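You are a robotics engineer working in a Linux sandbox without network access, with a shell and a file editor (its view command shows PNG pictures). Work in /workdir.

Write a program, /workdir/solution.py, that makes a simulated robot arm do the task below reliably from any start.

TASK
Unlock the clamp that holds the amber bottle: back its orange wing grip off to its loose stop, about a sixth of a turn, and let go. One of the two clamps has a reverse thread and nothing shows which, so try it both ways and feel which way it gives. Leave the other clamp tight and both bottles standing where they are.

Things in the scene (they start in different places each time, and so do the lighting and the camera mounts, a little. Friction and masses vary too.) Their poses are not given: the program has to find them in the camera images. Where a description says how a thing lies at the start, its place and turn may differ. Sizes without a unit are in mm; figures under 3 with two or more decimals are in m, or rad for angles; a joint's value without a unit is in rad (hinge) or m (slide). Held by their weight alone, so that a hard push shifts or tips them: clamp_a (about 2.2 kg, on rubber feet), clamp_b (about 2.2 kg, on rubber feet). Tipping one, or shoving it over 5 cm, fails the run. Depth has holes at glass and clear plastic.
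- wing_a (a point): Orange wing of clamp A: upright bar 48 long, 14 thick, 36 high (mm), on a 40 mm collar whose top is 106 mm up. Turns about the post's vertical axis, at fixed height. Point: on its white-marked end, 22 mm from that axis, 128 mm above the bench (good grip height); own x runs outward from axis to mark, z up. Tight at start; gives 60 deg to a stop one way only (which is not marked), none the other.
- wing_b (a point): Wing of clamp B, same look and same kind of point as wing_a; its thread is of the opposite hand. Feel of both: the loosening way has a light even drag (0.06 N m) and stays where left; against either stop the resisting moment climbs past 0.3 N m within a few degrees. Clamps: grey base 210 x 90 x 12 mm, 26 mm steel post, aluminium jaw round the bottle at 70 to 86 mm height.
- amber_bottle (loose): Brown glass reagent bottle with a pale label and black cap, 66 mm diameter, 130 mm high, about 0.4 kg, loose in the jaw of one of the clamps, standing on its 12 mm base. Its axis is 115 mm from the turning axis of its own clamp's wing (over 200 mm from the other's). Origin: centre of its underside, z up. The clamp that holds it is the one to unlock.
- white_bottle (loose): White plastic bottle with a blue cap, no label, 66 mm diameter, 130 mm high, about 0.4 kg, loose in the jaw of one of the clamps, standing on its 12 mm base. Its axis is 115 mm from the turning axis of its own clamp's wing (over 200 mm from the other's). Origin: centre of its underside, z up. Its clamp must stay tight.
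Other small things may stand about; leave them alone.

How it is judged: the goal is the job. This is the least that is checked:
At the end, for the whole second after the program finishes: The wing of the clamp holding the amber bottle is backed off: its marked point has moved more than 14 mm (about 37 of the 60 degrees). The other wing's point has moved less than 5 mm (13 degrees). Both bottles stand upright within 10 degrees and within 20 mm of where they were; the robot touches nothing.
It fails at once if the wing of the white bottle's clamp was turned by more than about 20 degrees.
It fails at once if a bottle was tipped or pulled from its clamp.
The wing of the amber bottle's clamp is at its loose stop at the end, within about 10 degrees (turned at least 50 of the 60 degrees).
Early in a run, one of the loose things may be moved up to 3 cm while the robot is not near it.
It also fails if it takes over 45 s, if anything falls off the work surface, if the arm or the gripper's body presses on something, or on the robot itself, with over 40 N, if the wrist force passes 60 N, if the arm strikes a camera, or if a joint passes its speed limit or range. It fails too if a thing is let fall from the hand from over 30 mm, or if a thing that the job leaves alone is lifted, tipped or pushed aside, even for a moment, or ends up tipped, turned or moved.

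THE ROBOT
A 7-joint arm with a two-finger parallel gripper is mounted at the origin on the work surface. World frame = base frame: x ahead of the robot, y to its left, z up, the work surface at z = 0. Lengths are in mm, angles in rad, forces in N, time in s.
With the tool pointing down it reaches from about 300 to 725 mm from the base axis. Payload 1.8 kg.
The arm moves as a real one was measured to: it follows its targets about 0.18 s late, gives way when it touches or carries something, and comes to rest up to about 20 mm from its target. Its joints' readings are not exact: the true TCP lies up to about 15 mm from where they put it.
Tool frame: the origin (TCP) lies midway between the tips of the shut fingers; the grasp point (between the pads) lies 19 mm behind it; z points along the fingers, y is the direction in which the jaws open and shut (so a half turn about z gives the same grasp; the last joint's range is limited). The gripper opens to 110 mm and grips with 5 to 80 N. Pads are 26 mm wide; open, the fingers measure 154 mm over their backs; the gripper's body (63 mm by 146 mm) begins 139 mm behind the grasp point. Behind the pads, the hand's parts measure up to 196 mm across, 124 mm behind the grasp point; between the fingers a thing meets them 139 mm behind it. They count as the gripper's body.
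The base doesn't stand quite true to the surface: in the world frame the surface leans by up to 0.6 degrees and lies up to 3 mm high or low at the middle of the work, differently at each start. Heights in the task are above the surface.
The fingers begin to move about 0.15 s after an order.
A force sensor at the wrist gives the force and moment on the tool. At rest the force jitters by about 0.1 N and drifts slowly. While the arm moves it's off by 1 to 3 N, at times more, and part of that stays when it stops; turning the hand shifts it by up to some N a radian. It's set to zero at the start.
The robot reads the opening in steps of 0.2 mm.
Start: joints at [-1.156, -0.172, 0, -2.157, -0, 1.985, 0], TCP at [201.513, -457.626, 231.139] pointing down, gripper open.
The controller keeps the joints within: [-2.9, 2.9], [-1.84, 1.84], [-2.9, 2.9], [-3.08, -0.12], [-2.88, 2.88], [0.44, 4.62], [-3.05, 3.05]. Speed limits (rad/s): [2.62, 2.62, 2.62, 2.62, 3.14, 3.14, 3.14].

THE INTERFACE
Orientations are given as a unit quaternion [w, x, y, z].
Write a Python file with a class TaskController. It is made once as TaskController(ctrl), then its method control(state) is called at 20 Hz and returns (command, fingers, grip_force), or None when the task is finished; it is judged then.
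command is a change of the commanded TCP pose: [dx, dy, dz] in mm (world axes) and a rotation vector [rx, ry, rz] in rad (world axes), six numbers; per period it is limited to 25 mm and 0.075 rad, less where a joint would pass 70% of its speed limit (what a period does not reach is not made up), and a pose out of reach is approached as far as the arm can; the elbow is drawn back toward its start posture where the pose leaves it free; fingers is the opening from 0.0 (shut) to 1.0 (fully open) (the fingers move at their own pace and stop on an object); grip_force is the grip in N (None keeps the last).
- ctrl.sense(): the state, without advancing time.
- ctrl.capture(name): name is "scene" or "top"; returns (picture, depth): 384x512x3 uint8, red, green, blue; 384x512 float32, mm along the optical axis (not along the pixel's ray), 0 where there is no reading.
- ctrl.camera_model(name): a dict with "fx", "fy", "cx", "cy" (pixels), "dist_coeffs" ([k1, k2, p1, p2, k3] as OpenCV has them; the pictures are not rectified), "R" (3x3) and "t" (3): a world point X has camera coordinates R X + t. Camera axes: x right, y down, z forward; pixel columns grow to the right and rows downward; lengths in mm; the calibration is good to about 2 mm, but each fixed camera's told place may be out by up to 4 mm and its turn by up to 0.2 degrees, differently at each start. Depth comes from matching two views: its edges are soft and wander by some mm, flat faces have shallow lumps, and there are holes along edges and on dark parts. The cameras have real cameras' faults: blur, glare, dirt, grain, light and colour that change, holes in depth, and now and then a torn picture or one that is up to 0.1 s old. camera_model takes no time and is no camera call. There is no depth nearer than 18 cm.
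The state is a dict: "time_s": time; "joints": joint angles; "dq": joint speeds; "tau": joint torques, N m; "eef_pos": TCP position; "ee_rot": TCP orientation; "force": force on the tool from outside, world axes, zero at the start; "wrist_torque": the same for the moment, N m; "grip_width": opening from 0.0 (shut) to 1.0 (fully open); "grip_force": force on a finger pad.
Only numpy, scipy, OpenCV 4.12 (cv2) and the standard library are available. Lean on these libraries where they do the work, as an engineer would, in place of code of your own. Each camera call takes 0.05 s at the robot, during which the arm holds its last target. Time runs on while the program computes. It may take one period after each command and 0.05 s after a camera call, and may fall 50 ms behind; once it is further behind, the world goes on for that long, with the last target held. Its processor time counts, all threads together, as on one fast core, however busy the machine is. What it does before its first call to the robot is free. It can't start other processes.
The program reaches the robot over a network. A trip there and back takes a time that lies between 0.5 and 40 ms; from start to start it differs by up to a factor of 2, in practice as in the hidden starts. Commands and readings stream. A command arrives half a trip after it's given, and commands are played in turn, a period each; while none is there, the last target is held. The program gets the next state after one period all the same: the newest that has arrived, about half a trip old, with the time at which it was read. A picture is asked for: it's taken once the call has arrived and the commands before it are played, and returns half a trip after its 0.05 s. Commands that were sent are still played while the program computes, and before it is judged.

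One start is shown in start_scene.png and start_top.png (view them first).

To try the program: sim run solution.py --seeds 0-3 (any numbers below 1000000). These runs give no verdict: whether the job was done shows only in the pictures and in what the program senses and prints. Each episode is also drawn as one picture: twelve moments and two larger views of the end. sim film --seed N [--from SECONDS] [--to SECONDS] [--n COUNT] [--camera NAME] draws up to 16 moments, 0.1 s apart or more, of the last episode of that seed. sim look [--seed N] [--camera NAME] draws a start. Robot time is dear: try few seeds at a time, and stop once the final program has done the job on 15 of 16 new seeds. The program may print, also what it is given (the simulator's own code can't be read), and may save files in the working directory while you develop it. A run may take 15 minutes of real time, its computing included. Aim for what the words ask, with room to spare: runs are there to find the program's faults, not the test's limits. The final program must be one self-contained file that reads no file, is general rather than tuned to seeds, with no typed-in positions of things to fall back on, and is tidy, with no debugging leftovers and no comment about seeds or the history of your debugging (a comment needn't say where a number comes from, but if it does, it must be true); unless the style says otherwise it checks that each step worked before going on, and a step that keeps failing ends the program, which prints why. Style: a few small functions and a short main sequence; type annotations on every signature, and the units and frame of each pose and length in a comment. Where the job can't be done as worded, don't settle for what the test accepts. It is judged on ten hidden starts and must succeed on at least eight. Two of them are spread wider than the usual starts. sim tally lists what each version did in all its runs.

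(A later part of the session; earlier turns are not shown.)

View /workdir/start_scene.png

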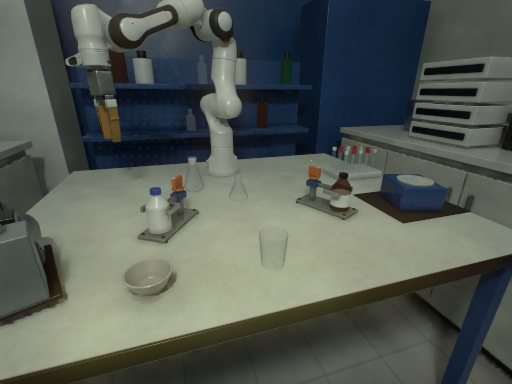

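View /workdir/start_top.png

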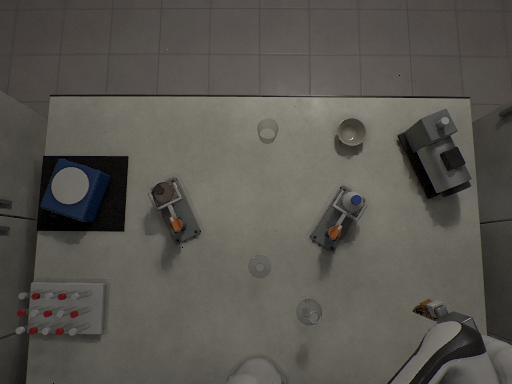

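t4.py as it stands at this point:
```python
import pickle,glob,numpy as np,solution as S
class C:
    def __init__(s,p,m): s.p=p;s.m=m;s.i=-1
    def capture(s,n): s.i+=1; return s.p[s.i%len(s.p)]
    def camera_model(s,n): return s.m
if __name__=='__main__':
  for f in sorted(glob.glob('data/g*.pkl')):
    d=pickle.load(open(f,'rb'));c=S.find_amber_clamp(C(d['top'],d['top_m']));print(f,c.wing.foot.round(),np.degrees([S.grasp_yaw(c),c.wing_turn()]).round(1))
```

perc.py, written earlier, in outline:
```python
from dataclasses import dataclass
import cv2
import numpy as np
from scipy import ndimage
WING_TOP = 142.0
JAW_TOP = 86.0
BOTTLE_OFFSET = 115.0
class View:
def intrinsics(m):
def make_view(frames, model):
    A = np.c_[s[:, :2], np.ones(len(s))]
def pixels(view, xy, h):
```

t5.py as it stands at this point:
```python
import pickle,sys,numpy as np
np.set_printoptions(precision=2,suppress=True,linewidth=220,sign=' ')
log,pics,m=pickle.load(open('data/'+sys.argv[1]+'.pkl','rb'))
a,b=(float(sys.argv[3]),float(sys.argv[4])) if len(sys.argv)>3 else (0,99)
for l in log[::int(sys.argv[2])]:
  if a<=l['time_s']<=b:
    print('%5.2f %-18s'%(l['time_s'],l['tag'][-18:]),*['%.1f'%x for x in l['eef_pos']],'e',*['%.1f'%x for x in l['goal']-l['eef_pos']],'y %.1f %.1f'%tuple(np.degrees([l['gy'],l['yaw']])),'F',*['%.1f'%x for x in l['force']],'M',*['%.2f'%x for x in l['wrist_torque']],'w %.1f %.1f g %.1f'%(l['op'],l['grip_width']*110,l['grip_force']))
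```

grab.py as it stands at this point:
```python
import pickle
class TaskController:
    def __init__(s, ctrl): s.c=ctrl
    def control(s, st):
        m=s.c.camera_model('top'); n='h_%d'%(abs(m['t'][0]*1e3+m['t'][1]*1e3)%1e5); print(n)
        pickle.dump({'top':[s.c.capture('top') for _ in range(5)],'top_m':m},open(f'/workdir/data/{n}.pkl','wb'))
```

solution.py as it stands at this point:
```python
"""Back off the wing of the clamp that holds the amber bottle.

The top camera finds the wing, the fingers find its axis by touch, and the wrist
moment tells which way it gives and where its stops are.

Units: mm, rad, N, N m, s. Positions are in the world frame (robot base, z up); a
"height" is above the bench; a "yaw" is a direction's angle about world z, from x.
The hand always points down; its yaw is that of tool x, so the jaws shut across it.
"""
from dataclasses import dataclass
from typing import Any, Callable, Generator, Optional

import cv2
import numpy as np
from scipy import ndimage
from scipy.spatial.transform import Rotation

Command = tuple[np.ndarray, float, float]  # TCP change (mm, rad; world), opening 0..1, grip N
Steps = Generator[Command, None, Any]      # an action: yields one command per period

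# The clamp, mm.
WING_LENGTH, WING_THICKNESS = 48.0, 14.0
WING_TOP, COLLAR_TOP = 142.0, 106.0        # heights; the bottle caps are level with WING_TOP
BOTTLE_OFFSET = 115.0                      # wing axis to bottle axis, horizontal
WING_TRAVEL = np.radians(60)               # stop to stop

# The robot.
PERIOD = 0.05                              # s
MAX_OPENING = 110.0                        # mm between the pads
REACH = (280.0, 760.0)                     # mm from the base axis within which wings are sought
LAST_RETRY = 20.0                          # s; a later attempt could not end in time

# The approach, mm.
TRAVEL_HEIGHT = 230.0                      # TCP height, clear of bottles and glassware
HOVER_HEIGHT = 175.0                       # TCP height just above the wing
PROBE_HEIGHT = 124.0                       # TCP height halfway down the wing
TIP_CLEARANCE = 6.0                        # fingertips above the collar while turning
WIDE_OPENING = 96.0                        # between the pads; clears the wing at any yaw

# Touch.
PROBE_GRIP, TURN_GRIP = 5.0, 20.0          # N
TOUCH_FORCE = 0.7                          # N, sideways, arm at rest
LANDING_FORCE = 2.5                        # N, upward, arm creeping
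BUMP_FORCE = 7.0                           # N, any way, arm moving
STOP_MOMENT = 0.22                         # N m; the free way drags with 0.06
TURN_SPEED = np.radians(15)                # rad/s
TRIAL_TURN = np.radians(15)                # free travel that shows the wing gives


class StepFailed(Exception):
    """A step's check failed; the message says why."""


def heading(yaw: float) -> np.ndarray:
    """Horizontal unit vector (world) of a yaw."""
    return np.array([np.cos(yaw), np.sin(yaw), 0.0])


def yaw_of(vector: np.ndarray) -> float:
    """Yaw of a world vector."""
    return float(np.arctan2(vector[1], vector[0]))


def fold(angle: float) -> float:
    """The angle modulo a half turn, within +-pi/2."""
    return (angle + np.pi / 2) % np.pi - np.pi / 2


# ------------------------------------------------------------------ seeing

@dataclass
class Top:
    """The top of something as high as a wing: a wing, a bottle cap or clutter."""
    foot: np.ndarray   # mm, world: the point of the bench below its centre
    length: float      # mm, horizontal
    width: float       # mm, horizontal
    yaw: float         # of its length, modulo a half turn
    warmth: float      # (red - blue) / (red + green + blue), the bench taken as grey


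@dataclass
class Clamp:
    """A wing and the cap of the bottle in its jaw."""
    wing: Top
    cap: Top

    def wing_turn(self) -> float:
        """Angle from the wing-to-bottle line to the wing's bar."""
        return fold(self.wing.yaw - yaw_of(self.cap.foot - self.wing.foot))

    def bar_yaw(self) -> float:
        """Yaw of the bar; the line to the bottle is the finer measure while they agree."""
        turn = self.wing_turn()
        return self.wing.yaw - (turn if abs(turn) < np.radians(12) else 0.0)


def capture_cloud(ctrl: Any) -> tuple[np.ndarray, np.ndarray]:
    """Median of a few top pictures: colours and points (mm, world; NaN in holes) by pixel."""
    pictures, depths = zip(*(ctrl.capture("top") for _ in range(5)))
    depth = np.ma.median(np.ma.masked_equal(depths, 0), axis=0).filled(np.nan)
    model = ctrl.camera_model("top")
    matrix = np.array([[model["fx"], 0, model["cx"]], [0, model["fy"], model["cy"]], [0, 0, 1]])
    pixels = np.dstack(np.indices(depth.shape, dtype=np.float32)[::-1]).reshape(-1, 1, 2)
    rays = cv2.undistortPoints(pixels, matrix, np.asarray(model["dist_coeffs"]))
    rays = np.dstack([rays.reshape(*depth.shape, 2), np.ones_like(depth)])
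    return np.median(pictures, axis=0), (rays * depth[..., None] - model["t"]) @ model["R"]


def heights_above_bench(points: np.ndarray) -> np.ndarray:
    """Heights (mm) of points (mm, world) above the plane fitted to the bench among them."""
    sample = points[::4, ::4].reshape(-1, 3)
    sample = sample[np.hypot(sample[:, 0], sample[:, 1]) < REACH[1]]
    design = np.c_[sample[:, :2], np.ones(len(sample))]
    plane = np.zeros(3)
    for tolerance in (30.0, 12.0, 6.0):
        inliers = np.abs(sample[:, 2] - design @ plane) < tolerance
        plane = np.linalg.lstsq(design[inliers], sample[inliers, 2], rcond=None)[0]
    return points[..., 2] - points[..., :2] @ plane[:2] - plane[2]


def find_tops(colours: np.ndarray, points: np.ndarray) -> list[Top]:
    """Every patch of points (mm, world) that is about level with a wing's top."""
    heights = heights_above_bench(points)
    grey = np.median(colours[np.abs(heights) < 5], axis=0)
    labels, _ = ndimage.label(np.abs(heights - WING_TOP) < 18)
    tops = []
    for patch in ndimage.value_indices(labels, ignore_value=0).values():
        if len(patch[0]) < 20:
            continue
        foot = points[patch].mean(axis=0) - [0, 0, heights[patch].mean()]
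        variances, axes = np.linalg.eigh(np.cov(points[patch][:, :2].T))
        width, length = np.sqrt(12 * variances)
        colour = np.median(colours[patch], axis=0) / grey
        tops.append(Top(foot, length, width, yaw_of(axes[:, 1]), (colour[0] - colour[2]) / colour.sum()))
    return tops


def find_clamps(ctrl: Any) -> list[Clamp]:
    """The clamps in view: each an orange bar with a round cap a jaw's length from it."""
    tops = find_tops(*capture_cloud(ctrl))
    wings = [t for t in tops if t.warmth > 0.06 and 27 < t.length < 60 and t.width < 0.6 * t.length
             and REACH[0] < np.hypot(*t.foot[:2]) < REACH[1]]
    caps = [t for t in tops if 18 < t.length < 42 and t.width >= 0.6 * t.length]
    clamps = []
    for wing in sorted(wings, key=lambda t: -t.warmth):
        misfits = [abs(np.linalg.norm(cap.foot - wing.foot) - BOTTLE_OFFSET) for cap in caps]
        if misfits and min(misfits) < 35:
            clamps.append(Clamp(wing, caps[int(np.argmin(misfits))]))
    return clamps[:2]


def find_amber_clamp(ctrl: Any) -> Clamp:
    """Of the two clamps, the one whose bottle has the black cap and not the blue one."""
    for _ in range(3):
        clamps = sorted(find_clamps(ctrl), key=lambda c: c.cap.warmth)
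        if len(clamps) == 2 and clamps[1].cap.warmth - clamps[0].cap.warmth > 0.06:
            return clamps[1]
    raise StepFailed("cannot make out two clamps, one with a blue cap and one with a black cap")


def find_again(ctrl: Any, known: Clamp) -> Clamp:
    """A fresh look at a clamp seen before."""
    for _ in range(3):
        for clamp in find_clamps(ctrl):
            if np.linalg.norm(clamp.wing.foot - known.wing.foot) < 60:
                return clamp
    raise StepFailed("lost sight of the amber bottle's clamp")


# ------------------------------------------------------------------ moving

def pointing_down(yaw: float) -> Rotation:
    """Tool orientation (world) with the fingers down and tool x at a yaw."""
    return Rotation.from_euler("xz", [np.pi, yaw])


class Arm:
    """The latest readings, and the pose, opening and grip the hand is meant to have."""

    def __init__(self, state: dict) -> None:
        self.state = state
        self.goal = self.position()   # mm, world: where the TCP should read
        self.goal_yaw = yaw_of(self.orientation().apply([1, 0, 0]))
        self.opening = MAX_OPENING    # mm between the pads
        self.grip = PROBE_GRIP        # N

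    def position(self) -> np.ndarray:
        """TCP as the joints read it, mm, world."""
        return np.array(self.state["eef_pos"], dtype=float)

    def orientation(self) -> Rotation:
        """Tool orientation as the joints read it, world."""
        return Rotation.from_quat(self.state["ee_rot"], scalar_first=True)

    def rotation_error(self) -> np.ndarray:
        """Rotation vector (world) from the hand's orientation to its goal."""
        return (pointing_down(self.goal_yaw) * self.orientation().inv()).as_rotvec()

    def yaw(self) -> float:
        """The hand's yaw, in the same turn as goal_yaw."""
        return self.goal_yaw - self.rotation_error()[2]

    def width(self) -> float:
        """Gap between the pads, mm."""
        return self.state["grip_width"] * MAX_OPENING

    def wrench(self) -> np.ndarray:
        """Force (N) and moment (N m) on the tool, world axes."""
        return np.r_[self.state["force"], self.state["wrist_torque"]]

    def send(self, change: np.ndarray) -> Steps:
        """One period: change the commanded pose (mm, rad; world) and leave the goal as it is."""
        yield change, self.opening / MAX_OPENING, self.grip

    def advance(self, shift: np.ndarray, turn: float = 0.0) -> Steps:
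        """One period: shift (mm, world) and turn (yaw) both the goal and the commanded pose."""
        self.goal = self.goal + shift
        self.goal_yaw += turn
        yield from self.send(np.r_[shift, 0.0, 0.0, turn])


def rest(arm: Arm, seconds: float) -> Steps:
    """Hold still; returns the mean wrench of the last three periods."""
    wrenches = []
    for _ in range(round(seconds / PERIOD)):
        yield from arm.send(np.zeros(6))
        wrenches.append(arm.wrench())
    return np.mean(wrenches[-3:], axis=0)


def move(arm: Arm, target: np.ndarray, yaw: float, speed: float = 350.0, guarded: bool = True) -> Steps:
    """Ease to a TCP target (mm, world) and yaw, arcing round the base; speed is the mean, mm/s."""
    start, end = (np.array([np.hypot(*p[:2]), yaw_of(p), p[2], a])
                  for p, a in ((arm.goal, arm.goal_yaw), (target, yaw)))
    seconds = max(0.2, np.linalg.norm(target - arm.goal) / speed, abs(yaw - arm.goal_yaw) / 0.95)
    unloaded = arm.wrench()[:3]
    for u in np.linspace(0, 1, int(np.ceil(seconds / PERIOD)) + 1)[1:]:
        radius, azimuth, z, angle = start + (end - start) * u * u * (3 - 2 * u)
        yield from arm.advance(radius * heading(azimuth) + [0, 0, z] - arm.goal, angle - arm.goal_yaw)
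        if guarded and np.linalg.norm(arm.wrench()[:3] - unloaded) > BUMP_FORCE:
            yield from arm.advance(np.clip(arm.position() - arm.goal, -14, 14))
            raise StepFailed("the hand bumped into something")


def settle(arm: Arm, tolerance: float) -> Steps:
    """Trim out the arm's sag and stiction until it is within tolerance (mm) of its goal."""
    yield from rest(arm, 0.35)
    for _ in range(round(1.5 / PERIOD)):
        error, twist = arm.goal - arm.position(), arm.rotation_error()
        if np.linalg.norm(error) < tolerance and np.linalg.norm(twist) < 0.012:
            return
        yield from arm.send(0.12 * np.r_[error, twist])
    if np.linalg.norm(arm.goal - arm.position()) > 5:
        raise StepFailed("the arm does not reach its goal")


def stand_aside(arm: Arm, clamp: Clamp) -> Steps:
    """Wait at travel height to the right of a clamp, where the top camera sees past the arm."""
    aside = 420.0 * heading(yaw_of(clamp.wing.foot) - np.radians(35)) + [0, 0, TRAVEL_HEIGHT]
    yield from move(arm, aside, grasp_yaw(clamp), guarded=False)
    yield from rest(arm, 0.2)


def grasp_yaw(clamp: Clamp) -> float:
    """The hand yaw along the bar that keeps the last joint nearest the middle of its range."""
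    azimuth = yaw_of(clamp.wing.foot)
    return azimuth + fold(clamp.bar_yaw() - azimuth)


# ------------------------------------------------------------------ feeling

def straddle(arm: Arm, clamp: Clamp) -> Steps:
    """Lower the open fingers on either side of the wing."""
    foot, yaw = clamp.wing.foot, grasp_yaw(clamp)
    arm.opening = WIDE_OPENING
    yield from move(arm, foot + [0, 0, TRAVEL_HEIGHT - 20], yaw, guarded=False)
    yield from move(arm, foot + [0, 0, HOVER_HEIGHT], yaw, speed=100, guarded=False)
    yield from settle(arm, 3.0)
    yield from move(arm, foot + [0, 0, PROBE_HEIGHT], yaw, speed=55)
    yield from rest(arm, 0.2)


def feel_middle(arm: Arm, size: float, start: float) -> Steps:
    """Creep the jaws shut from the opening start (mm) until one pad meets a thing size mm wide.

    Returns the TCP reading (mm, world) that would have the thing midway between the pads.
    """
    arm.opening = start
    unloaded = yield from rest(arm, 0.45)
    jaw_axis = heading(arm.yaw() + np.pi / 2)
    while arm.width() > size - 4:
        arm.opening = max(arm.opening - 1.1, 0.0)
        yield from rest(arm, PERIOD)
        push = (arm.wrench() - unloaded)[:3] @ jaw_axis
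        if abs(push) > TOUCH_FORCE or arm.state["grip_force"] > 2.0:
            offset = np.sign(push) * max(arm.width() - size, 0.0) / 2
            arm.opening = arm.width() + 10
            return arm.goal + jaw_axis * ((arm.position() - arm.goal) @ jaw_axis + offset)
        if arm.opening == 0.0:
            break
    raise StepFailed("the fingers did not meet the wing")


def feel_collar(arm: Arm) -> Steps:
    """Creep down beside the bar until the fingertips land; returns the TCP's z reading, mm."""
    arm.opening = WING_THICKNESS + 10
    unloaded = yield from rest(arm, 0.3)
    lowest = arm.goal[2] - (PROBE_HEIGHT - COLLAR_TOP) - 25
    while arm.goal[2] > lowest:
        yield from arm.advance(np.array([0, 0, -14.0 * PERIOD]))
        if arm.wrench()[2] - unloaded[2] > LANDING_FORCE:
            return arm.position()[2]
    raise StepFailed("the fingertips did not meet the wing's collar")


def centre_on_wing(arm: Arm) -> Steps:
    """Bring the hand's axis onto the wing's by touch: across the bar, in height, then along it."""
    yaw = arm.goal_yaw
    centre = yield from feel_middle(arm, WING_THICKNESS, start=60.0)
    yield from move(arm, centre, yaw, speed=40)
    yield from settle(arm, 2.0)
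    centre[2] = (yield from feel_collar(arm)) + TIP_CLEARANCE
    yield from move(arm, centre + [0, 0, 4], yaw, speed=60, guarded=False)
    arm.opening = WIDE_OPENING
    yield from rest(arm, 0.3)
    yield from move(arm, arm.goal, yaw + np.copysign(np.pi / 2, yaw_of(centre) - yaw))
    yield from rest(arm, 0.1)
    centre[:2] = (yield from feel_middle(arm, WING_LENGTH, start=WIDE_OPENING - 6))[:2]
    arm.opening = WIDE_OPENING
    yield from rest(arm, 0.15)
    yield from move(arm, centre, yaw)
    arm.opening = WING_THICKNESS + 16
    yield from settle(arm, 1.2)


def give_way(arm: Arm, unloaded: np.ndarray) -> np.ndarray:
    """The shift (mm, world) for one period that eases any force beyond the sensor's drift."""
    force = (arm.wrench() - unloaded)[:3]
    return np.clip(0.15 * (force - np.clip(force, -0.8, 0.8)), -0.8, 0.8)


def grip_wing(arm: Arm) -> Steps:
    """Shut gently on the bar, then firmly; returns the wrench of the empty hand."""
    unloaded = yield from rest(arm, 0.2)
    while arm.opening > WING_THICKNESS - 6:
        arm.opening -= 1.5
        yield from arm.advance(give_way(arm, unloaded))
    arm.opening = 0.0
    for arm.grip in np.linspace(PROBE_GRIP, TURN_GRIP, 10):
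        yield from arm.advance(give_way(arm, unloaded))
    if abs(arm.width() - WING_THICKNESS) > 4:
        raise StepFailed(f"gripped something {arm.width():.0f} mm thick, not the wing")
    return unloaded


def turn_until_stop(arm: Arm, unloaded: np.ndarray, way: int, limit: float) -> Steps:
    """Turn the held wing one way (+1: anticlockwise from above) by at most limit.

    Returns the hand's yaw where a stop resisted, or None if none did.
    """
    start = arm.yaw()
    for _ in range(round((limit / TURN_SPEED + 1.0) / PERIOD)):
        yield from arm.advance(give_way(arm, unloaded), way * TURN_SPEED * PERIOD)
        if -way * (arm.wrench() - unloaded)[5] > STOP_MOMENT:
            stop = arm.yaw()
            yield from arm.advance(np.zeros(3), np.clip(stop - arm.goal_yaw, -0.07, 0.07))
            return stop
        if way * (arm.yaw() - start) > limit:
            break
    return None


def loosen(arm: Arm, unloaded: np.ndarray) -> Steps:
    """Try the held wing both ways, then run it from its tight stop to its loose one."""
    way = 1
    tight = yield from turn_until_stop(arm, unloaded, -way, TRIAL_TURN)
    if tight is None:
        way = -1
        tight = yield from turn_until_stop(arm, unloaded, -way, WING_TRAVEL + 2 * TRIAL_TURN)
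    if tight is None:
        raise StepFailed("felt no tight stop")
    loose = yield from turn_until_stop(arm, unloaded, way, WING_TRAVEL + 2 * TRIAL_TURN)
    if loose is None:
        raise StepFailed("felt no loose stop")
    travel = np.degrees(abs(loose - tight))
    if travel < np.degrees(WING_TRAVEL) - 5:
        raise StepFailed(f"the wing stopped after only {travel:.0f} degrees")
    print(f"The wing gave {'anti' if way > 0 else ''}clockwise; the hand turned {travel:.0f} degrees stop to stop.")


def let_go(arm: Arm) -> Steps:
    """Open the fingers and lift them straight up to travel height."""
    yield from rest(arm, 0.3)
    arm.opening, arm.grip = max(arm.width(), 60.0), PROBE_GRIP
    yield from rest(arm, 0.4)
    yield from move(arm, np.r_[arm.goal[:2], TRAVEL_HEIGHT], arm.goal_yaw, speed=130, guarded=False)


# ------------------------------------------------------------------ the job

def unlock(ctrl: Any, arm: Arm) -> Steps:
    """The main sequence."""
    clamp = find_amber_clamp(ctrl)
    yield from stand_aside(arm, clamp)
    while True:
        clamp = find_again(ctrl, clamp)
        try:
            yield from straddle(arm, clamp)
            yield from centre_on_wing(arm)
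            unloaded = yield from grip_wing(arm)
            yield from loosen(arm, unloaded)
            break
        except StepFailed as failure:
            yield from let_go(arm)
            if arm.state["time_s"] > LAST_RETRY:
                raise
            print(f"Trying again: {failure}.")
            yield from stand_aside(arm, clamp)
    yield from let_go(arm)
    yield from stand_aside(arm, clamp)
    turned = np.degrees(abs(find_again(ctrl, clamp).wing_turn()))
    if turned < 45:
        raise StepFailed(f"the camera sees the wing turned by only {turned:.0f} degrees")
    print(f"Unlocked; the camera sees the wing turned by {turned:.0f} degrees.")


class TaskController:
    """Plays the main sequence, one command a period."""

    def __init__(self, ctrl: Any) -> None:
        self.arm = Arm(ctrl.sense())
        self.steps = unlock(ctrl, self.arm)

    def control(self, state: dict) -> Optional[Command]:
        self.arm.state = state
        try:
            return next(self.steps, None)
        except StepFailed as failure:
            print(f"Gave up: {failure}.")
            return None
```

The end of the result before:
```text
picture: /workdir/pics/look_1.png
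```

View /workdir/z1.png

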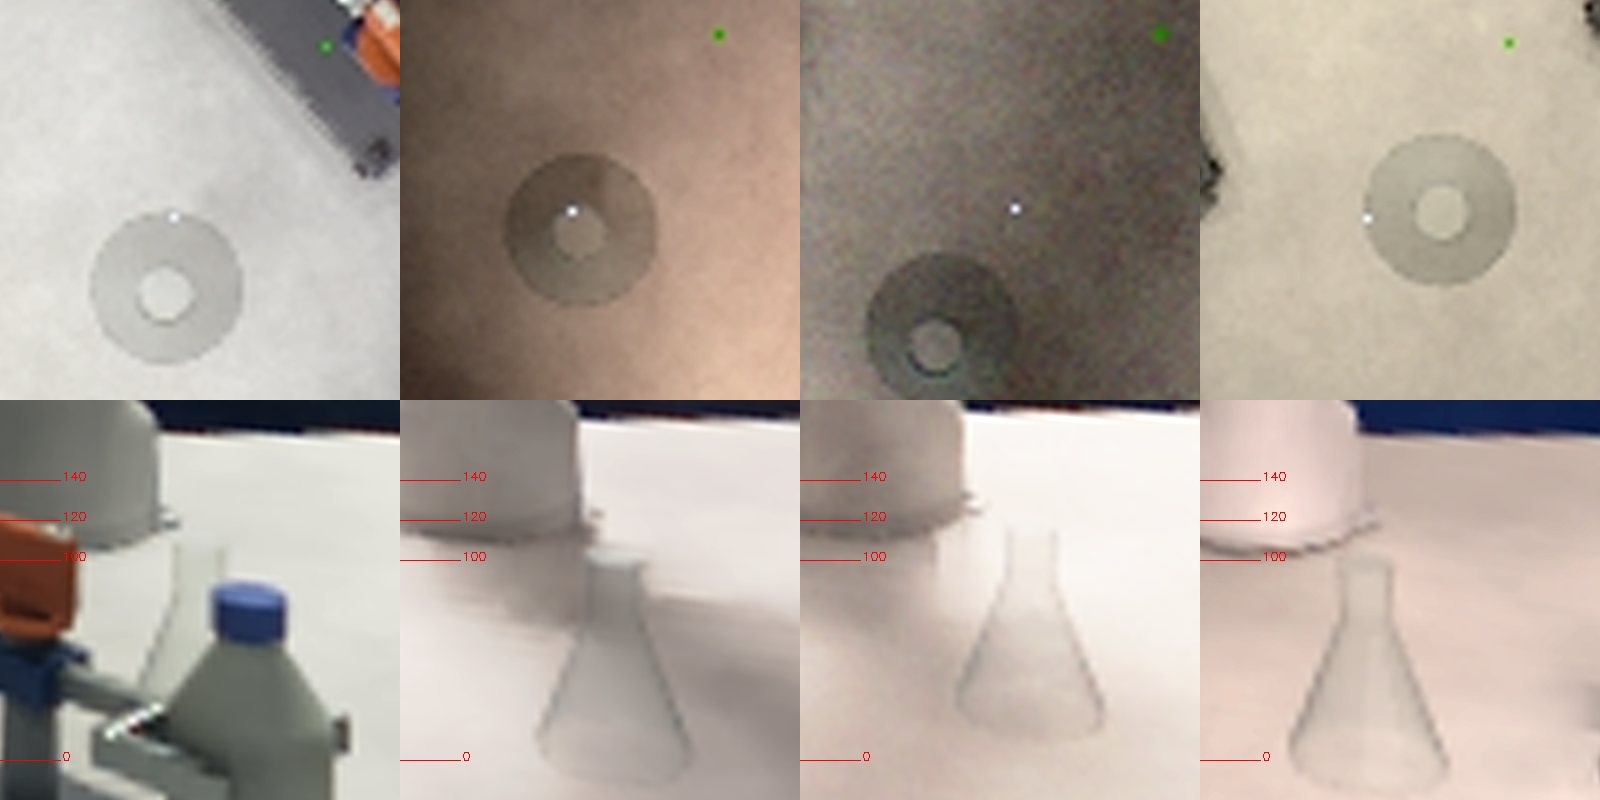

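```bash
cd /workdir; python3 - <<'E'
s=open('solution.py').read()
def rep(a,b):
    global s
    assert s.count(a)==1,a
    s=s.replace(a,b)
rep("Any, Callable, Generator","Any, Generator")
rep("LAST_RETRY = 20.0 ","LAST_RETRY = 13.0 ")
rep("WIDE_OPENING = 96.0 ","SWEEP_CLEARANCE = 18.0                     # the same while the open hand swings round the wing\nWIDE_OPENING = 96.0 ")
rep('''    def wing_turn(self) -> float:
        """Angle from the wing-to-bottle line to the wing's bar."""
        return fold(self.wing.yaw - yaw_of(self.cap.foot - self.wing.foot))

    def bar_yaw(self) -> float:
        """Yaw of the bar; the line to the bottle is the finer measure while they agree."""
        turn = self.wing_turn()
        return self.wing.yaw - (turn if abs(turn) < np.radians(12) else 0.0)
''','''    def bar_yaw(self) -> float:
        """The bar's yaw, in the half turn that keeps the last joint mid-range when gripping it.

        The line from wing to bottle is the finer measure, so it is used where the two agree.
        """
        line, azimuth = yaw_of(self.cap.foot - self.wing.foot), yaw_of(self.wing.foot)
        yaw = line if abs(fold(self.wing.yaw - line)) < np.radians(18) else self.wing.yaw
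        return azimuth + fold(yaw - azimuth)
''')
rep('''def grasp_yaw(clamp: Clamp) -> float:
    """The hand yaw along the bar that keeps the last joint nearest the middle of its range."""
    azimuth = yaw_of(clamp.wing.foot)
    return azimuth + fold(clamp.bar_yaw() - azimuth)


''','')
s=s.replace("grasp_yaw(clamp)","clamp.bar_yaw()")
rep('''    while arm.width() > size - 4:
        arm.opening = max(arm.opening - 1.1, 0.0)
''','''    for opening in np.arange(start, size - 12, -PROBE_SPEED * PERIOD):
        arm.opening = opening
''')
rep('''        if arm.opening == 0.0:
            break
''','')
rep("TOUCH_FORCE = 0.7 ","PROBE_SPEED = 18.0                         # mm/s, of the gap between the pads\nLANDING_SPEED = 14.0                       # mm/s, downward\nTOUCH_FORCE = 0.7 ")
rep("-14.0 * PERIOD","-LANDING_SPEED * PERIOD")
rep('''    centre[2] = (yield from feel_collar(arm)) + TIP_CLEARANCE
    yield from move(arm, centre + [0, 0, 4], yaw, speed=60, guarded=False)
    arm.opening = WIDE_OPENING
    yield from rest(arm, 0.3)
    yield from move(arm, arm.goal, yaw + np.copysign(np.pi / 2, yaw_of(centre) - yaw))
    yield from rest(arm, 0.1)
    centre[:2] = (yield from feel_middle(arm, WING_LENGTH, start=WIDE_OPENING - 6))[:2]
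    arm.opening = WIDE_OPENING
    yield from rest(arm, 0.15)
    yield from move(arm, centre, yaw)
    arm.opening = WING_THICKNESS + 16
    yield from settle(arm, 1.2)
''','''    collar_z = yield from feel_collar(arm)
    yield from move(arm, np.r_[centre[:2], collar_z + SWEEP_CLEARANCE], yaw, speed=80, guarded=False)
    yield from swing_round(arm, arm.goal, yaw + np.copysign(np.pi / 2, yaw_of(centre) - yaw))
    centre = yield from feel_middle(arm, WING_LENGTH, start=WIDE_OPENING - 8)
    yield from swing_round(arm, np.r_[centre[:2], collar_z + TIP_CLEARANCE], yaw)
    arm.opening = WING_THICKNESS + 20
    yield from settle(arm, 1.5)
''')
rep('''def centre_on_wing(''','''def swing_round(arm: Arm, target: np.ndarray, yaw: float) -> Steps:
    """Open wide and swing the fingers round the wing to a TCP target (mm, world) and yaw."""
    arm.opening = WIDE_OPENING
    yield from rest(arm, 0.25)
    yield from move(arm, target, yaw)
    yield from rest(arm, 0.1)


def centre_on_wing(''')
rep('''    for arm.grip in np.linspace(PROBE_GRIP, TURN_GRIP, 10):
''','''    for grip in np.linspace(PROBE_GRIP, TURN_GRIP, 10):
        arm.grip = grip
''')
a=s.index("def turn_until_stop");b=s.index("def let_go")
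s=s[:a]+'''def turn_until_stop(arm: Arm, unloaded: np.ndarray, way: int, limit_yaw: float) -> Steps:
    """Turn the held wing one way (+1: anticlockwise from above), at most to limit_yaw.

    Returns the hand's yaw where a stop resisted, or None if the wing gave all the way.
    """
    while way * (limit_yaw - arm.yaw()) > 0:
        yield from arm.advance(give_way(arm, unloaded), way * TURN_SPEED * PERIOD)
        if -way * (arm.wrench() - unloaded)[5] > STOP_MOMENT:
            stop = arm.yaw()
            # The command runs ahead of the hand: take the lead back.
            yield from arm.advance(np.zeros(3), np.clip(stop - arm.goal_yaw, -0.07, 0.07))
            return stop
        if way * (arm.goal_yaw - limit_yaw) > TRIAL_TURN:
            raise StepFailed("the hand does not turn")
    return None


def loosen(arm: Arm, unloaded: np.ndarray, start_yaw: float) -> Steps:
    """Feel which way the held wing is blocked near its start_yaw, then run it the other way."""
    start_yaw = arm.yaw() + fold(start_yaw - arm.yaw())
    for way in (1, -1):
        tight = yield from turn_until_stop(arm, unloaded, -way, start_yaw - way * TRIAL_TURN)
        if tight is not None:
            break
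    else:
        raise StepFailed("felt no tight stop either way")
    loose = yield from turn_until_stop(arm, unloaded, way, tight + way * (WING_TRAVEL + TRIAL_TURN))
    if loose is None:
        raise StepFailed("felt no loose stop")
    travel = np.degrees(abs(loose - tight))
    if travel < np.degrees(WING_TRAVEL) - 4:
        raise StepFailed(f"the wing stopped after only {travel:.0f} degrees")
    sense = "anticlockwise" if way > 0 else "clockwise"
    print(f"The wing gave {sense}; the hand turned {travel:.0f} degrees from stop to stop.")


'''+s[b:]
rep("TRIAL_TURN = np.radians(15) ","TRIAL_TURN = np.radians(20) ")
a=s.index("def unlock");b=s.index("class TaskController")
s=s[:a]+'''def confirm_turned(ctrl: Any, arm: Arm, before: Clamp) -> Steps:
    """Check with the camera that the wing stayed turned once the hand had left it."""
    yield from stand_aside(arm, before)
    turned = np.degrees(abs(fold(find_again(ctrl, before).wing.yaw - before.bar_yaw())))
    if turned < 45:
        raise StepFailed(f"the camera sees the wing turned by only {turned:.0f} degrees")
    print(f"Unlocked; the camera sees the wing turned by about {turned:.0f} degrees.")


def unlock(ctrl: Any, arm: Arm) -> Steps:
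    """The main sequence."""
    clamp = find_amber_clamp(ctrl)
    while True:
        yield from stand_aside(arm, clamp)
        latest = find_again(ctrl, clamp)
        try:
            yield from straddle(arm, latest)
            yield from centre_on_wing(arm)
            unloaded = yield from grip_wing(arm)
            yield from loosen(arm, unloaded, clamp.bar_yaw())
            break
        except StepFailed as failure:
            yield from let_go(arm)
            if arm.state["time_s"] > LAST_RETRY:
                raise
            print(f"Trying again: {failure}.")
    yield from let_go(arm)
    yield from confirm_turned(ctrl, arm, clamp)


'''+s[b:]
open('solution.py','w').write(s)
E
cat > t8.py <<'E'
import pickle,sys,numpy as np,cv2,solution as S
from t4 import C
from perc import make_view,pixels
from itertools import groupby
rows=[]
for n in sys.argv[1:]:
    log,pics,m=pickle.load(open(f'data/{n}.pkl','rb'))
    looks=[S.find_clamps(C(pics[i:i+5],m)) for i in range(0,len(pics),5)]
    c0=sorted(looks[0],key=lambda c:-c.cap.warmth); out=n
    for c in c0:
        out+=' |'
        for L in looks[1:]:
            for k in L:
                if np.linalg.norm(k.wing.foot-c.wing.foot)<60: out+=' dw %.1f dc %.1f'%(np.linalg.norm((k.wing.foot-c.wing.foot)[:2]),np.linalg.norm((k.cap.foot-c.cap.foot)[:2]))
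    g=[l for l in log if l['tag'].startswith('grip_wing')]
    if g: out+=' offset %s'%(g[-1]['eef_pos']-c0[0].wing.foot-[0,0,112]).round(1)
    print(out); out='    '
    for t,ls in groupby(log,lambda l:l['tag'].replace('/rest','').split('/')[-1]):
        ls=list(ls)
        if t in('feel_middle','feel_collar','grip_wing','turn_until_stop','settle'):
            i=[id(l) for l in log].index(id(ls[-1])); w=ls+log[i:i+6]; F=np.array([l['force']-ls[min(8,len(ls)-1) if t=='feel_middle' else 0]['force'] for l in w])
            out+=' %s %.1fs'%(t[-6:],len(ls)/20)+('' if t=='settle' else ' Fxy%.1f z%.1f M%.2f'%(np.hypot(F[:,0],F[:,1]).max(),abs(F[:,2]).max(),max(abs(l['wrist_torque'][2]) for l in w)))+';'
    print(out,'q7 %.2f'%max(abs(l['joints'][6]) for l in log))
    row=[]
    for c in c0:
      for P in(pics[:5],pics[-5:]):
        V=make_view(P,m);a=S.yaw_of(c.cap.foot-c.wing.foot)
        U,W=np.meshgrid(np.arange(150,-50,-1.),np.arange(50,-50,-1.),indexing='ij')
        xy=c.wing.foot[:2]+U.reshape(-1,1)*S.heading(a)[:2]+W.reshape(-1,1)*S.heading(a+np.pi/2)[:2]
        vu=pixels(V,xy,142).reshape(2,200,100).astype(np.float32)
        im=cv2.resize(cv2.normalize(cv2.remap(V.colour.astype(np.uint8),vu[1],vu[0],2),None,0,255,cv2.NORM_MINMAX),None,fx=2,fy=2,interpolation=2)[...,::-1].copy()
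        for s in(-60,0,60):
            d=np.array([np.sin(np.radians(s)),-np.cos(np.radians(s))]);cv2.line(im,tuple((np.array([100,300])+d*55).astype(int)),tuple((np.array([100,300])+d*85).astype(int)),(0,255,0))
        row.append(im)
    rows.append(np.hstack(row))
if len(rows)%2: rows.append(rows[0]*0)
cv2.imwrite('z1.png',np.vstack([np.hstack(rows[i:i+2]) for i in range(0,len(rows),2)]))
E
cat solution.py devtail.py > dev.py && sim run dev.py --seeds 1,137,118,114 | tee o.txt; python3 t8.py $(grep -o 'r_[0-9]*' o.txt)
```

View /workdir/z1.png

```text
seed 1: ran (29.87 s, 0.17 s of it while the program computed)
  peaks (forces smoothed over 0.04 s; joint_speed as a share of its limit): {'wrist_N': 6.16, 'joint_speed': 0.44}
  printed:
    The wing gave anticlockwise; the hand turned 64 degrees from stop to stop.
    Unlocked; the camera sees the wing turned by about 59 degrees.
    r_4350
seed 137: ran (32.74 s, 0.16 s of it while the program computed)
  peaks (forces smoothed over 0.04 s; joint_speed as a share of its limit): {'wrist_N': 4.35, 'joint_speed': 0.62}
  printed:
    The wing gave clockwise; the hand turned 64 degrees from stop to stop.
    Unlocked; the camera sees the wing turned by about 67 degrees.
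    r_91372
seed 118: ran (32.17 s, 0.15 s of it while the program computed)
  peaks (forces smoothed over 0.04 s; joint_speed as a share of its limit): {'wrist_N': 3.29, 'joint_speed': 0.44}
  printed:
    The wing gave anticlockwise; the hand turned 64 degrees from stop to stop.
    Unlocked; the camera sees the wing turned by about 53 degrees.
    r_5915
seed 114: ran (29.7 s, 0.17 s of it while the program computed)
  peaks (forces smoothed over 0.04 s; joint_speed as a share of its limit): {'wrist_N': 7.47, 'joint_speed': 0.43}
  printed:
    The wing gave anticlockwise; the hand turned 64 degrees from stop to stop.
    Unlocked; the camera sees the wing turned by about 65 degrees.
    r_59444
seed 1 drawn, picture: /workdir/pics/film_55_1.png
seed 114 drawn, picture: /workdir/pics/film_55_114.png
seed 118 drawn, picture: /workdir/pics/film_55_118.png
seed 137 drawn, picture: /workdir/pics/film_55_137.png
4 run
r_4350 | dw 0.5 dc 0.1 dw 2.4 dc 0.3 | dw 0.3 dc 1.0 dw 0.5 dc 0.5 offset [16.3 -4.7 -0. ]
     settle 1.1s; middle 1.8s Fxy1.7 z1.4 M0.03; settle 1.1s; collar 2.1s Fxy1.1 z3.6 M0.02; middle 1.9s Fxy5.0 z4.9 M0.06; settle 0.9s; p_wing 1.6s Fxy2.7 z1.6 M0.10; l_stop 5.1s Fxy4.5 z4.3 M0.40; q7 1.05
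r_91372 | dw 0.8 dc 0.0 dw 1.7 dc 0.0 | dw 6.4 dc 0.6 dw 3.9 dc 1.5 offset [ 7.9 -8.5  7.6]
     settle 0.8s; middle 2.2s Fxy1.1 z0.6 M0.02; settle 0.8s; collar 1.3s Fxy1.1 z3.3 M0.02; middle 2.6s Fxy3.9 z2.9 M0.03; settle 0.8s; p_wing 1.6s Fxy0.9 z0.3 M0.04; l_stop 8.6s Fxy2.4 z1.2 M0.41; q7 1.33
r_5915 | dw 0.4 dc 0.2 dw 1.1 dc 0.2 | dw 0.3 dc 0.6 dw 1.5 dc 0.5 offset [13.1 -6.   1.7]
     settle 1.1s; middle 2.5s Fxy0.8 z0.6 M0.02; settle 1.2s; collar 1.7s Fxy1.1 z3.4 M0.02; middle 2.8s Fxy2.1 z0.9 M0.03; settle 1.4s; p_wing 1.6s Fxy1.7 z0.9 M0.08; l_stop 5.2s Fxy2.9 z2.0 M0.39; q7 1.33
r_59444 | dw 0.5 dc 0.0 dw 1.9 dc 0.0 | offset [11.3  2.7  3.3]
     settle 0.8s; middle 2.9s Fxy0.8 z0.6 M0.02; settle 0.3s; collar 1.6s Fxy1.2 z3.1 M0.02; middle 2.0s Fxy5.9 z6.0 M0.07; settle 0.9s; p_wing 1.6s Fxy2.8 z0.6 M0.03; l_stop 5.2s Fxy1.7 z1.7 M0.44; q7 1.43
```

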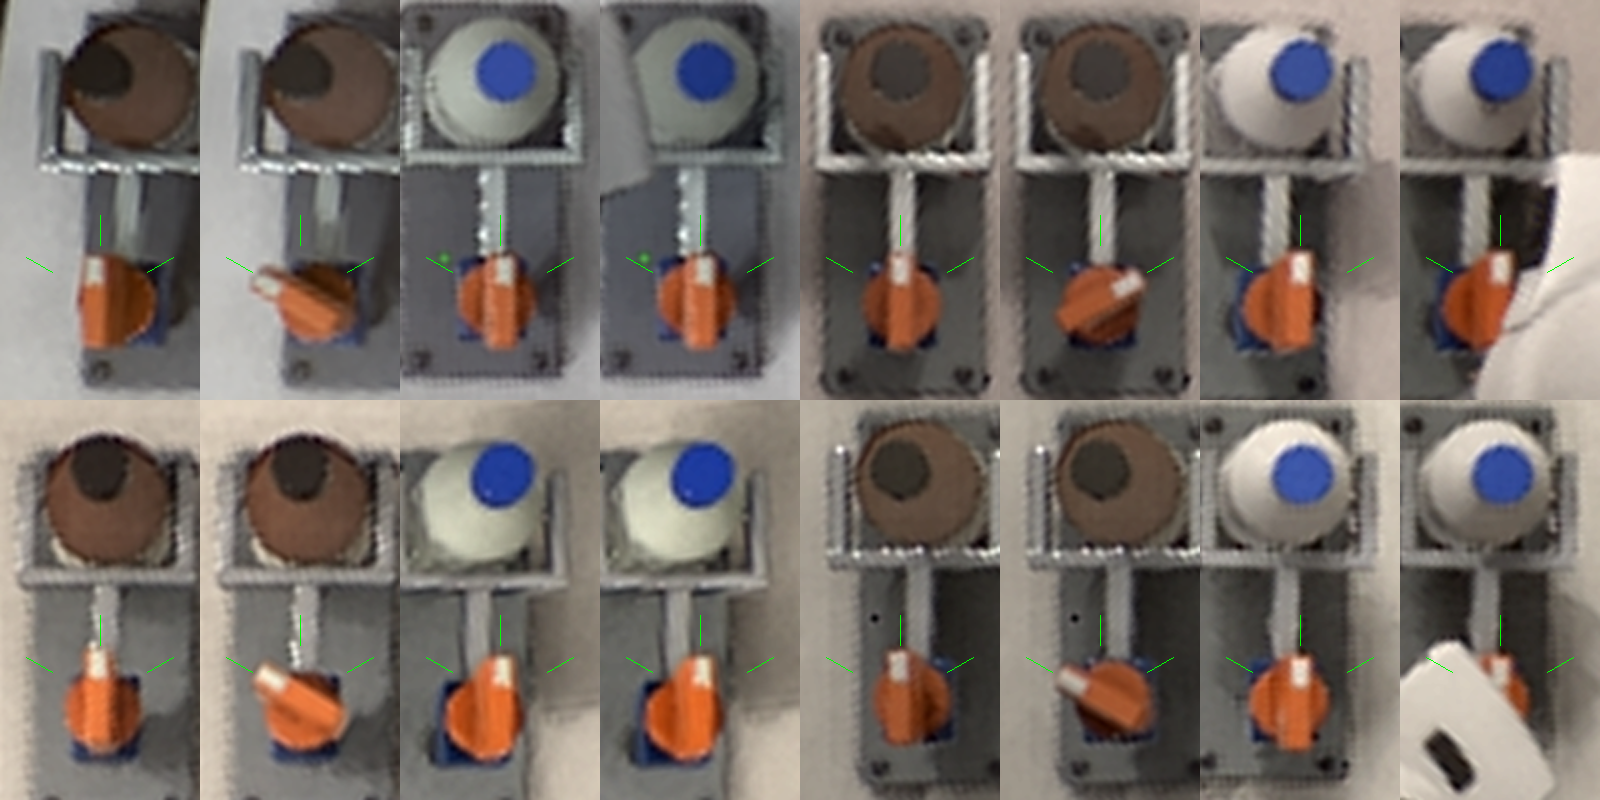

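```bash
cd /workdir; python3 t5.py r_4350 2 19 27.2
```

```text
19.02 grip_wing          412.2 332.5 115.2 e -3.9 -3.3 2.2 y 9.0 9.0 F 0.3 0.4 -0.0 M 0.04 -0.00 0.00 w 23.5 30.4 g 0.0
19.12 grip_wing          412.2 332.5 115.2 e -4.0 -3.3 2.1 y 9.0 9.0 F 0.1 0.4 -0.1 M 0.04 0.00 0.01 w 20.5 27.4 g 0.0
19.22 grip_wing          412.2 332.5 115.2 e -4.0 -3.3 2.1 y 9.0 9.0 F 0.3 0.2 -0.0 M 0.04 0.01 0.00 w 17.5 24.4 g 0.0
19.32 grip_wing          412.2 332.5 115.2 e -4.0 -3.3 2.1 y 9.0 9.0 F 0.4 0.4 -0.0 M 0.04 0.00 -0.00 w 14.5 21.4 g 0.0
19.42 grip_wing          412.3 332.4 115.2 e -4.0 -3.4 2.1 y 9.0 9.0 F 0.2 -1.4 0.2 M -0.55 -0.02 0.01 w 11.5 18.4 g 0.9
19.52 grip_wing          412.5 331.0 115.0 e -4.3 -2.3 2.5 y 9.0 9.0 F -0.3 -1.7 1.9 M -0.69 0.15 0.00 w 8.5 15.4 g 1.0
19.62 grip_wing          412.7 330.0 115.0 e -4.6 -1.7 2.8 y 9.0 9.0 F -1.1 -0.5 1.4 M -0.38 0.37 -0.00 w 0.0 13.7 g 5.0
19.72 grip_wing          412.7 330.0 115.0 e -4.8 -1.7 3.0 y 9.0 9.0 F -1.1 -0.3 1.4 M -0.32 0.34 0.01 w 0.0 13.7 g 6.7
19.82 grip_wing          412.7 330.0 115.0 e -5.0 -1.8 3.1 y 9.0 9.0 F -0.9 -0.5 1.3 M -0.35 0.34 -0.01 w 0.0 13.4 g 10.0
19.92 grip_wing          412.7 330.0 115.0 e -5.2 -1.9 3.3 y 9.0 9.0 F -0.9 -0.5 1.4 M -0.35 0.35 0.03 w 0.0 13.2 g 13.3
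20.02 grip_wing          412.7 330.0 115.0 e -5.4 -1.9 3.5 y 9.0 9.0 F -0.9 -0.4 1.4 M -0.35 0.33 0.02 w 0.0 12.9 g 16.7
20.12 en/turn_until_stop 412.7 330.0 115.0 e -5.6 -1.9 3.7 y 8.2 9.0 F -0.9 -0.4 1.4 M -0.34 0.31 0.00 w 0.0 12.9 g 20.0
20.22 en/turn_until_stop 412.7 330.0 115.0 e -5.8 -2.0 3.8 y 6.7 9.0 F -0.9 -0.2 1.4 M -0.32 0.31 0.03 w 0.0 12.9 g 20.0
20.32 en/turn_until_stop 412.7 330.0 115.0 e -5.9 -2.0 4.0 y 5.2 8.4 F -0.8 -0.4 1.2 M -0.32 0.29 0.10 w 0.0 12.9 g 20.0
20.42 en/turn_until_stop 412.7 330.0 115.0 e -5.9 -2.0 4.1 y 3.7 7.4 F -0.4 -0.1 1.0 M -0.31 0.26 0.21 w 0.0 12.9 g 20.1
20.52 en/turn_until_stop 412.7 330.0 115.0 e -5.9 -2.0 4.2 y 7.6 6.3 F -0.4 -0.3 1.2 M -0.34 0.17 0.34 w 0.0 12.9 g 20.3
20.62 en/turn_until_stop 412.7 329.9 115.0 e -6.1 -2.0 4.3 y 9.1 5.8 F -1.0 -0.1 1.1 M -0.12 0.36 0.38 w 0.0 12.9 g 20.4
20.72 en/turn_until_stop 412.7 329.9 115.0 e -6.2 -2.0 4.4 y 10.6 6.2 F -0.6 -0.3 1.3 M -0.23 0.27 0.30 w 0.0 12.9 g 20.3
20.82 en/turn_until_stop 412.7 329.9 115.0 e -6.3 -2.1 4.6 y 12.1 7.1 F -0.7 -0.3 1.1 M -0.18 0.28 0.19 w 0.0 12.9 g 20.2
20.92 en/turn_until_stop 412.7 329.9 115.0 e -6.5 -2.1 4.6 y 13.6 8.2 F -1.0 -0.3 0.9 M -0.18 0.29 0.07 w 0.0 12.9 g 20.0
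21.02 en/turn_until_stop 412.7 330.0 115.0 e -6.6 -2.1 4.8 y 15.1 9.4 F -0.6 0.0 1.3 M -0.14 0.30 -0.04 w 0.0 12.9 g 20.0
21.12 en/turn_until_stop 412.7 330.0 115.0 e -6.7 -2.2 4.8 y 16.6 10.7 F -0.5 0.7 0.6 M -0.01 0.25 -0.06 w 0.0 12.9 g 20.0
21.22 en/turn_until_stop 412.7 330.1 115.0 e -6.7 -2.2 4.8 y 18.1 12.1 F -0.4 0.8 0.2 M 0.09 0.12 -0.06 w 0.0 12.9 g 20.0
21.32 en/turn_until_stop 412.6 330.1 115.0 e -6.6 -2.3 4.8 y 19.6 13.6 F -0.3 0.9 -0.1 M 0.19 0.04 -0.06 w 0.0 12.9 g 20.0
21.42 en/turn_until_stop 412.6 330.2 115.1 e -6.6 -2.4 4.8 y 21.1 15.0 F 0.4 1.6 -0.3 M 0.27 -0.05 -0.05 w 0.0 12.9 g 20.0
21.52 en/turn_until_stop 412.6 330.3 115.1 e -6.6 -2.3 4.7 y 22.6 16.5 F 0.3 1.9 -1.1 M 0.37 -0.14 -0.06 w 0.0 12.9 g 20.0
21.62 en/turn_until_stop 412.5 330.4 115.1 e -6.5 -2.3 4.6 y 24.1 18.0 F 0.5 1.9 -1.4 M 0.43 -0.20 -0.07 w 0.0 12.9 g 20.0
21.72 en/turn_until_stop 412.5 330.4 115.1 e -6.5 -2.2 4.4 y 25.6 19.6 F 1.0 2.1 -1.3 M 0.53 -0.29 -0.07 w 0.0 12.9 g 20.0
21.82 en/turn_until_stop 412.4 330.5 115.1 e -6.4 -1.9 4.2 y 27.1 21.1 F 1.5 2.6 -1.6 M 0.59 -0.39 -0.06 w 0.0 12.9 g 20.0
21.92 en/turn_until_stop 412.4 330.6 115.1 e -6.3 -1.7 3.9 y 28.6 22.6 F 1.1 2.6 -2.1 M 0.65 -0.46 -0.08 w 0.0 12.9 g 20.0
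22.02 en/turn_until_stop 412.3 330.7 115.1 e -6.2 -1.4 3.3 y 30.1 24.1 F 1.5 2.8 -2.7 M 0.70 -0.54 -0.08 w 0.0 12.9 g 20.0
22.12 en/turn_until_stop 412.3 330.8 115.1 e -5.9 -1.0 2.7 y 31.6 25.6 F 1.9 3.0 -2.9 M 0.66 -0.54 -0.08 w 0.0 12.9 g 20.0
22.22 en/turn_until_stop 412.2 330.9 115.1 e -5.7 -0.7 2.3 y 33.1 27.1 F 1.8 2.7 -2.1 M 0.61 -0.48 -0.08 w 0.0 12.9 g 20.0
22.32 en/turn_until_stop 412.2 331.0 115.1 e -5.5 -0.6 2.0 y 34.6 28.5 F 1.7 2.0 -1.9 M 0.57 -0.44 -0.08 w 0.0 12.9 g 20.0
22.42 en/turn_until_stop 412.1 331.1 115.1 e -5.4 -0.4 1.7 y 36.1 30.1 F 1.4 2.2 -1.8 M 0.52 -0.41 -0.08 w 0.0 12.9 g 20.0
22.52 en/turn_until_stop 412.1 331.2 115.1 e -5.4 -0.3 1.6 y 37.6 31.6 F 1.1 1.9 -1.3 M 0.49 -0.37 -0.06 w 0.0 12.9 g 20.0
22.62 en/turn_until_stop 412.0 331.3 115.1 e -5.3 -0.1 1.4 y 39.1 33.1 F 1.4 2.2 -1.1 M 0.47 -0.35 -0.06 w 0.0 12.9 g 20.0
22.72 en/turn_until_stop 412.0 331.4 115.1 e -5.2 -0.0 1.3 y 40.6 34.6 F 1.0 1.8 -1.2 M 0.45 -0.33 -0.06 w 0.0 12.9 g 20.0
22.82 en/turn_until_stop 412.0 331.5 115.1 e -5.2 0.1 1.3 y 42.1 36.1 F 1.1 2.1 -1.0 M 0.44 -0.31 -0.08 w 0.0 12.9 g 20.0
22.92 en/turn_until_stop 411.9 331.6 115.1 e -5.1 0.2 1.3 y 43.6 37.6 F 1.3 2.2 -1.1 M 0.42 -0.28 -0.07 w 0.0 12.9 g 20.0
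23.02 en/turn_until_stop 411.8 331.6 115.1 e -5.1 0.4 1.2 y 45.1 39.1 F 1.1 2.4 -1.1 M 0.42 -0.28 -0.05 w 0.0 12.9 g 20.0
23.12 en/turn_until_stop 411.8 331.7 115.1 e -5.0 0.6 1.1 y 46.6 40.6 F 0.7 2.1 -1.4 M 0.40 -0.27 -0.06 w 0.0 12.9 g 20.0
23.22 en/turn_until_stop 411.7 331.8 115.1 e -4.9 0.6 1.0 y 48.1 42.1 F 1.4 1.8 -0.9 M 0.37 -0.24 -0.07 w 0.0 12.9 g 20.0
23.32 en/turn_until_stop 411.6 331.9 115.1 e -4.9 0.8 1.0 y 49.6 43.6 F 0.5 1.9 -0.7 M 0.36 -0.22 -0.06 w 0.0 12.9 g 20.0
23.42 en/turn_until_stop 411.6 332.0 115.1 e -4.8 0.8 1.0 y 51.1 45.1 F 0.6 2.1 -0.8 M 0.35 -0.20 -0.07 w 0.0 12.9 g 20.0
23.52 en/turn_until_stop 411.5 332.1 115.1 e -4.8 0.9 1.0 y 52.6 46.6 F 0.8 1.8 -1.0 M 0.33 -0.18 -0.07 w 0.0 12.9 g 20.0
23.62 en/turn_until_stop 411.5 332.1 115.1 e -4.7 0.9 1.0 y 54.1 48.1 F 0.5 1.6 -0.4 M 0.30 -0.14 -0.06 w 0.0 12.9 g 20.0
23.72 en/turn_until_stop 411.4 332.2 115.1 e -4.6 0.9 1.0 y 55.6 49.6 F -0.0 1.5 -0.8 M 0.31 -0.08 -0.07 w 0.0 12.9 g 20.0
23.82 en/turn_until_stop 411.3 332.3 115.1 e -4.5 0.9 1.0 y 57.1 51.1 F 0.1 1.2 -0.3 M 0.26 -0.03 -0.05 w 0.0 12.9 g 20.0
23.92 en/turn_until_stop 411.3 332.4 115.1 e -4.5 0.9 1.0 y 58.6 52.6 F -0.3 1.3 -0.3 M 0.23 0.05 -0.07 w 0.0 12.9 g 20.0
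24.02 en/turn_until_stop 411.2 332.4 115.1 e -4.4 1.0 1.0 y 60.1 54.1 F -0.3 2.0 -0.3 M 0.18 0.13 -0.05 w 0.0 12.9 g 20.0
24.12 en/turn_until_stop 411.1 332.5 115.1 e -4.4 1.0 1.0 y 61.6 55.7 F -0.6 1.4 -0.0 M 0.14 0.20 -0.06 w 0.0 12.9 g 20.0
24.22 en/turn_until_stop 411.1 332.6 115.1 e -4.6 1.0 1.0 y 63.1 57.2 F -1.1 1.5 0.4 M 0.09 0.29 -0.07 w 0.0 12.9 g 20.0
24.32 en/turn_until_stop 411.0 332.7 115.1 e -4.7 0.9 1.0 y 64.6 58.7 F -0.9 0.4 0.5 M 0.03 0.37 -0.05 w 0.0 12.9 g 20.0
24.42 en/turn_until_stop 411.0 332.8 115.1 e -4.9 0.8 1.0 y 66.1 60.2 F -1.4 0.8 0.5 M -0.03 0.49 -0.04 w 0.0 12.9 g 20.0
24.52 en/turn_until_stop 410.9 332.8 115.1 e -5.1 0.8 1.0 y 67.6 61.7 F -1.3 0.8 0.5 M -0.12 0.58 -0.07 w 0.0 12.9 g 20.0
24.62 en/turn_until_stop 410.8 332.9 115.1 e -5.6 0.7 1.0 y 69.1 63.2 F -2.1 0.5 0.8 M -0.20 0.69 -0.06 w 0.0 12.9 g 20.0
24.72 en/turn_until_stop 410.8 333.0 115.1 e -6.1 0.6 1.2 y 70.6 64.7 F -2.3 0.4 1.3 M -0.31 0.78 -0.05 w 0.0 12.9 g 20.0
24.82 en/turn_until_stop 410.7 333.1 115.1 e -6.7 0.5 1.4 y 72.1 66.2 F -2.6 -0.1 1.5 M -0.42 0.89 -0.05 w 0.0 12.9 g 20.0
24.92 en/turn_until_stop 410.6 333.2 115.1 e -7.4 0.4 1.7 y 73.6 67.7 F -3.0 -0.4 1.8 M -0.54 0.99 -0.06 w 0.0 12.9 g 20.0
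25.02 en/turn_until_stop 410.5 333.2 115.1 e -8.0 0.1 2.1 y 75.1 69.2 F -2.7 -1.1 2.2 M -0.58 0.96 -0.06 w 0.0 12.9 g 20.0
25.12 en/turn_until_stop 410.5 333.2 115.1 e -8.6 -0.2 2.6 y 76.6 70.6 F -2.5 -1.0 2.6 M -0.62 0.91 -0.17 w 0.0 12.9 g 20.1
25.22 let_go/rest        410.5 333.2 115.0 e -8.6 -0.2 2.6 y 72.6 71.9 F -2.6 -0.5 2.4 M -0.60 0.89 -0.34 w 0.0 12.9 g 20.4
25.32 let_go/rest        410.5 333.2 115.0 e -8.6 -0.2 2.6 y 72.6 72.3 F -2.6 -0.5 2.3 M -0.55 0.89 -0.37 w 0.0 12.9 g 20.5
25.42 let_go/rest        410.5 333.2 115.0 e -8.6 -0.2 2.6 y 72.6 72.1 F -3.0 -0.5 2.2 M -0.56 0.89 -0.33 w 0.0 12.9 g 20.4
25.52 let_go/rest        410.5 333.2 115.0 e -8.6 -0.2 2.6 y 72.6 72.1 F -2.9 -0.6 2.2 M -0.56 0.88 -0.32 w 60.0 12.9 g 20.4
25.62 let_go/rest        410.4 333.3 115.0 e -8.6 -0.2 2.6 y 72.6 72.1 F -1.2 0.9 0.6 M -0.02 0.45 -0.13 w 60.0 13.9 g 5.1
25.72 let_go/rest        410.4 333.3 115.0 e -8.6 -0.2 2.6 y 72.6 72.1 F -0.5 0.6 -0.1 M -0.01 0.14 0.00 w 60.0 20.9 g 0.0
25.82 let_go/rest        410.4 333.3 115.0 e -8.6 -0.2 2.6 y 72.6 72.1 F 0.1 0.8 0.0 M 0.00 -0.01 0.00 w 60.0 51.5 g 0.0
25.92 let_go/move        410.4 333.3 115.1 e -8.6 -0.2 3.6 y 72.6 72.1 F 0.0 0.8 -0.1 M -0.01 0.03 0.01 w 60.0 59.0 g 0.0
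26.02 let_go/move        410.4 333.3 115.1 e -8.6 -0.2 10.9 y 72.6 72.1 F -0.1 0.9 -0.0 M 0.00 0.02 -0.00 w 60.0 60.0 g 0.0
26.12 let_go/move        410.4 333.3 115.1 e -8.6 -0.2 23.8 y 72.6 72.1 F 0.0 0.8 -0.1 M -0.00 0.03 0.00 w 60.0 60.0 g 0.0
26.22 let_go/move        411.2 334.0 116.5 e -9.4 -0.9 39.0 y 72.6 72.1 F 0.2 0.7 -0.9 M -0.03 0.04 0.00 w 60.0 60.0 g 0.0
26.32 let_go/move        412.6 335.0 122.8 e -10.7 -2.0 51.0 y 72.6 72.1 F 0.6 1.0 -1.4 M -0.02 0.02 -0.00 w 60.0 60.0 g 0.0
26.42 let_go/move        413.3 335.4 135.8 e -11.4 -2.4 56.4 y 72.6 72.0 F -0.6 0.6 -1.4 M -0.01 0.04 0.01 w 60.0 60.0 g 0.0
26.52 let_go/move        413.8 335.7 154.3 e -12.0 -2.6 54.5 y 72.6 72.0 F 0.5 0.8 -0.6 M -0.01 0.03 -0.01 w 60.0 60.0 g 0.0
26.62 let_go/move        414.1 335.8 175.2 e -12.3 -2.7 46.4 y 72.6 72.0 F -0.1 1.1 -0.9 M -0.02 0.03 0.00 w 60.0 60.0 g 0.0
26.72 let_go/move        414.2 335.6 195.3 e -12.3 -2.5 33.7 y 72.6 72.0 F -1.1 0.7 0.9 M -0.02 0.04 -0.00 w 60.0 60.0 g 0.0
26.82 d/stand_aside/move 414.1 335.4 211.7 e -11.6 -3.9 18.3 y 72.2 72.0 F -0.9 0.1 1.1 M -0.03 0.05 0.01 w 60.0 60.0 g 0.0
26.92 d/stand_aside/move 414.1 335.4 222.6 e -7.2 -15.5 7.4 y 69.8 72.0 F -0.5 1.0 1.9 M -0.02 0.06 0.02 w 60.0 60.0 g 0.0
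27.02 d/stand_aside/move 414.5 335.0 226.7 e -0.3 -36.5 3.3 y 65.5 71.9 F -0.5 1.8 1.3 M 0.08 0.11 0.01 w 60.0 60.0 g 0.0
27.12 d/stand_aside/move 416.8 330.3 226.6 e 5.4 -60.7 3.4 y 59.6 70.5 F -1.9 1.8 0.8 M 0.16 0.22 0.03 w 60.0 60.0 g 0.0
```

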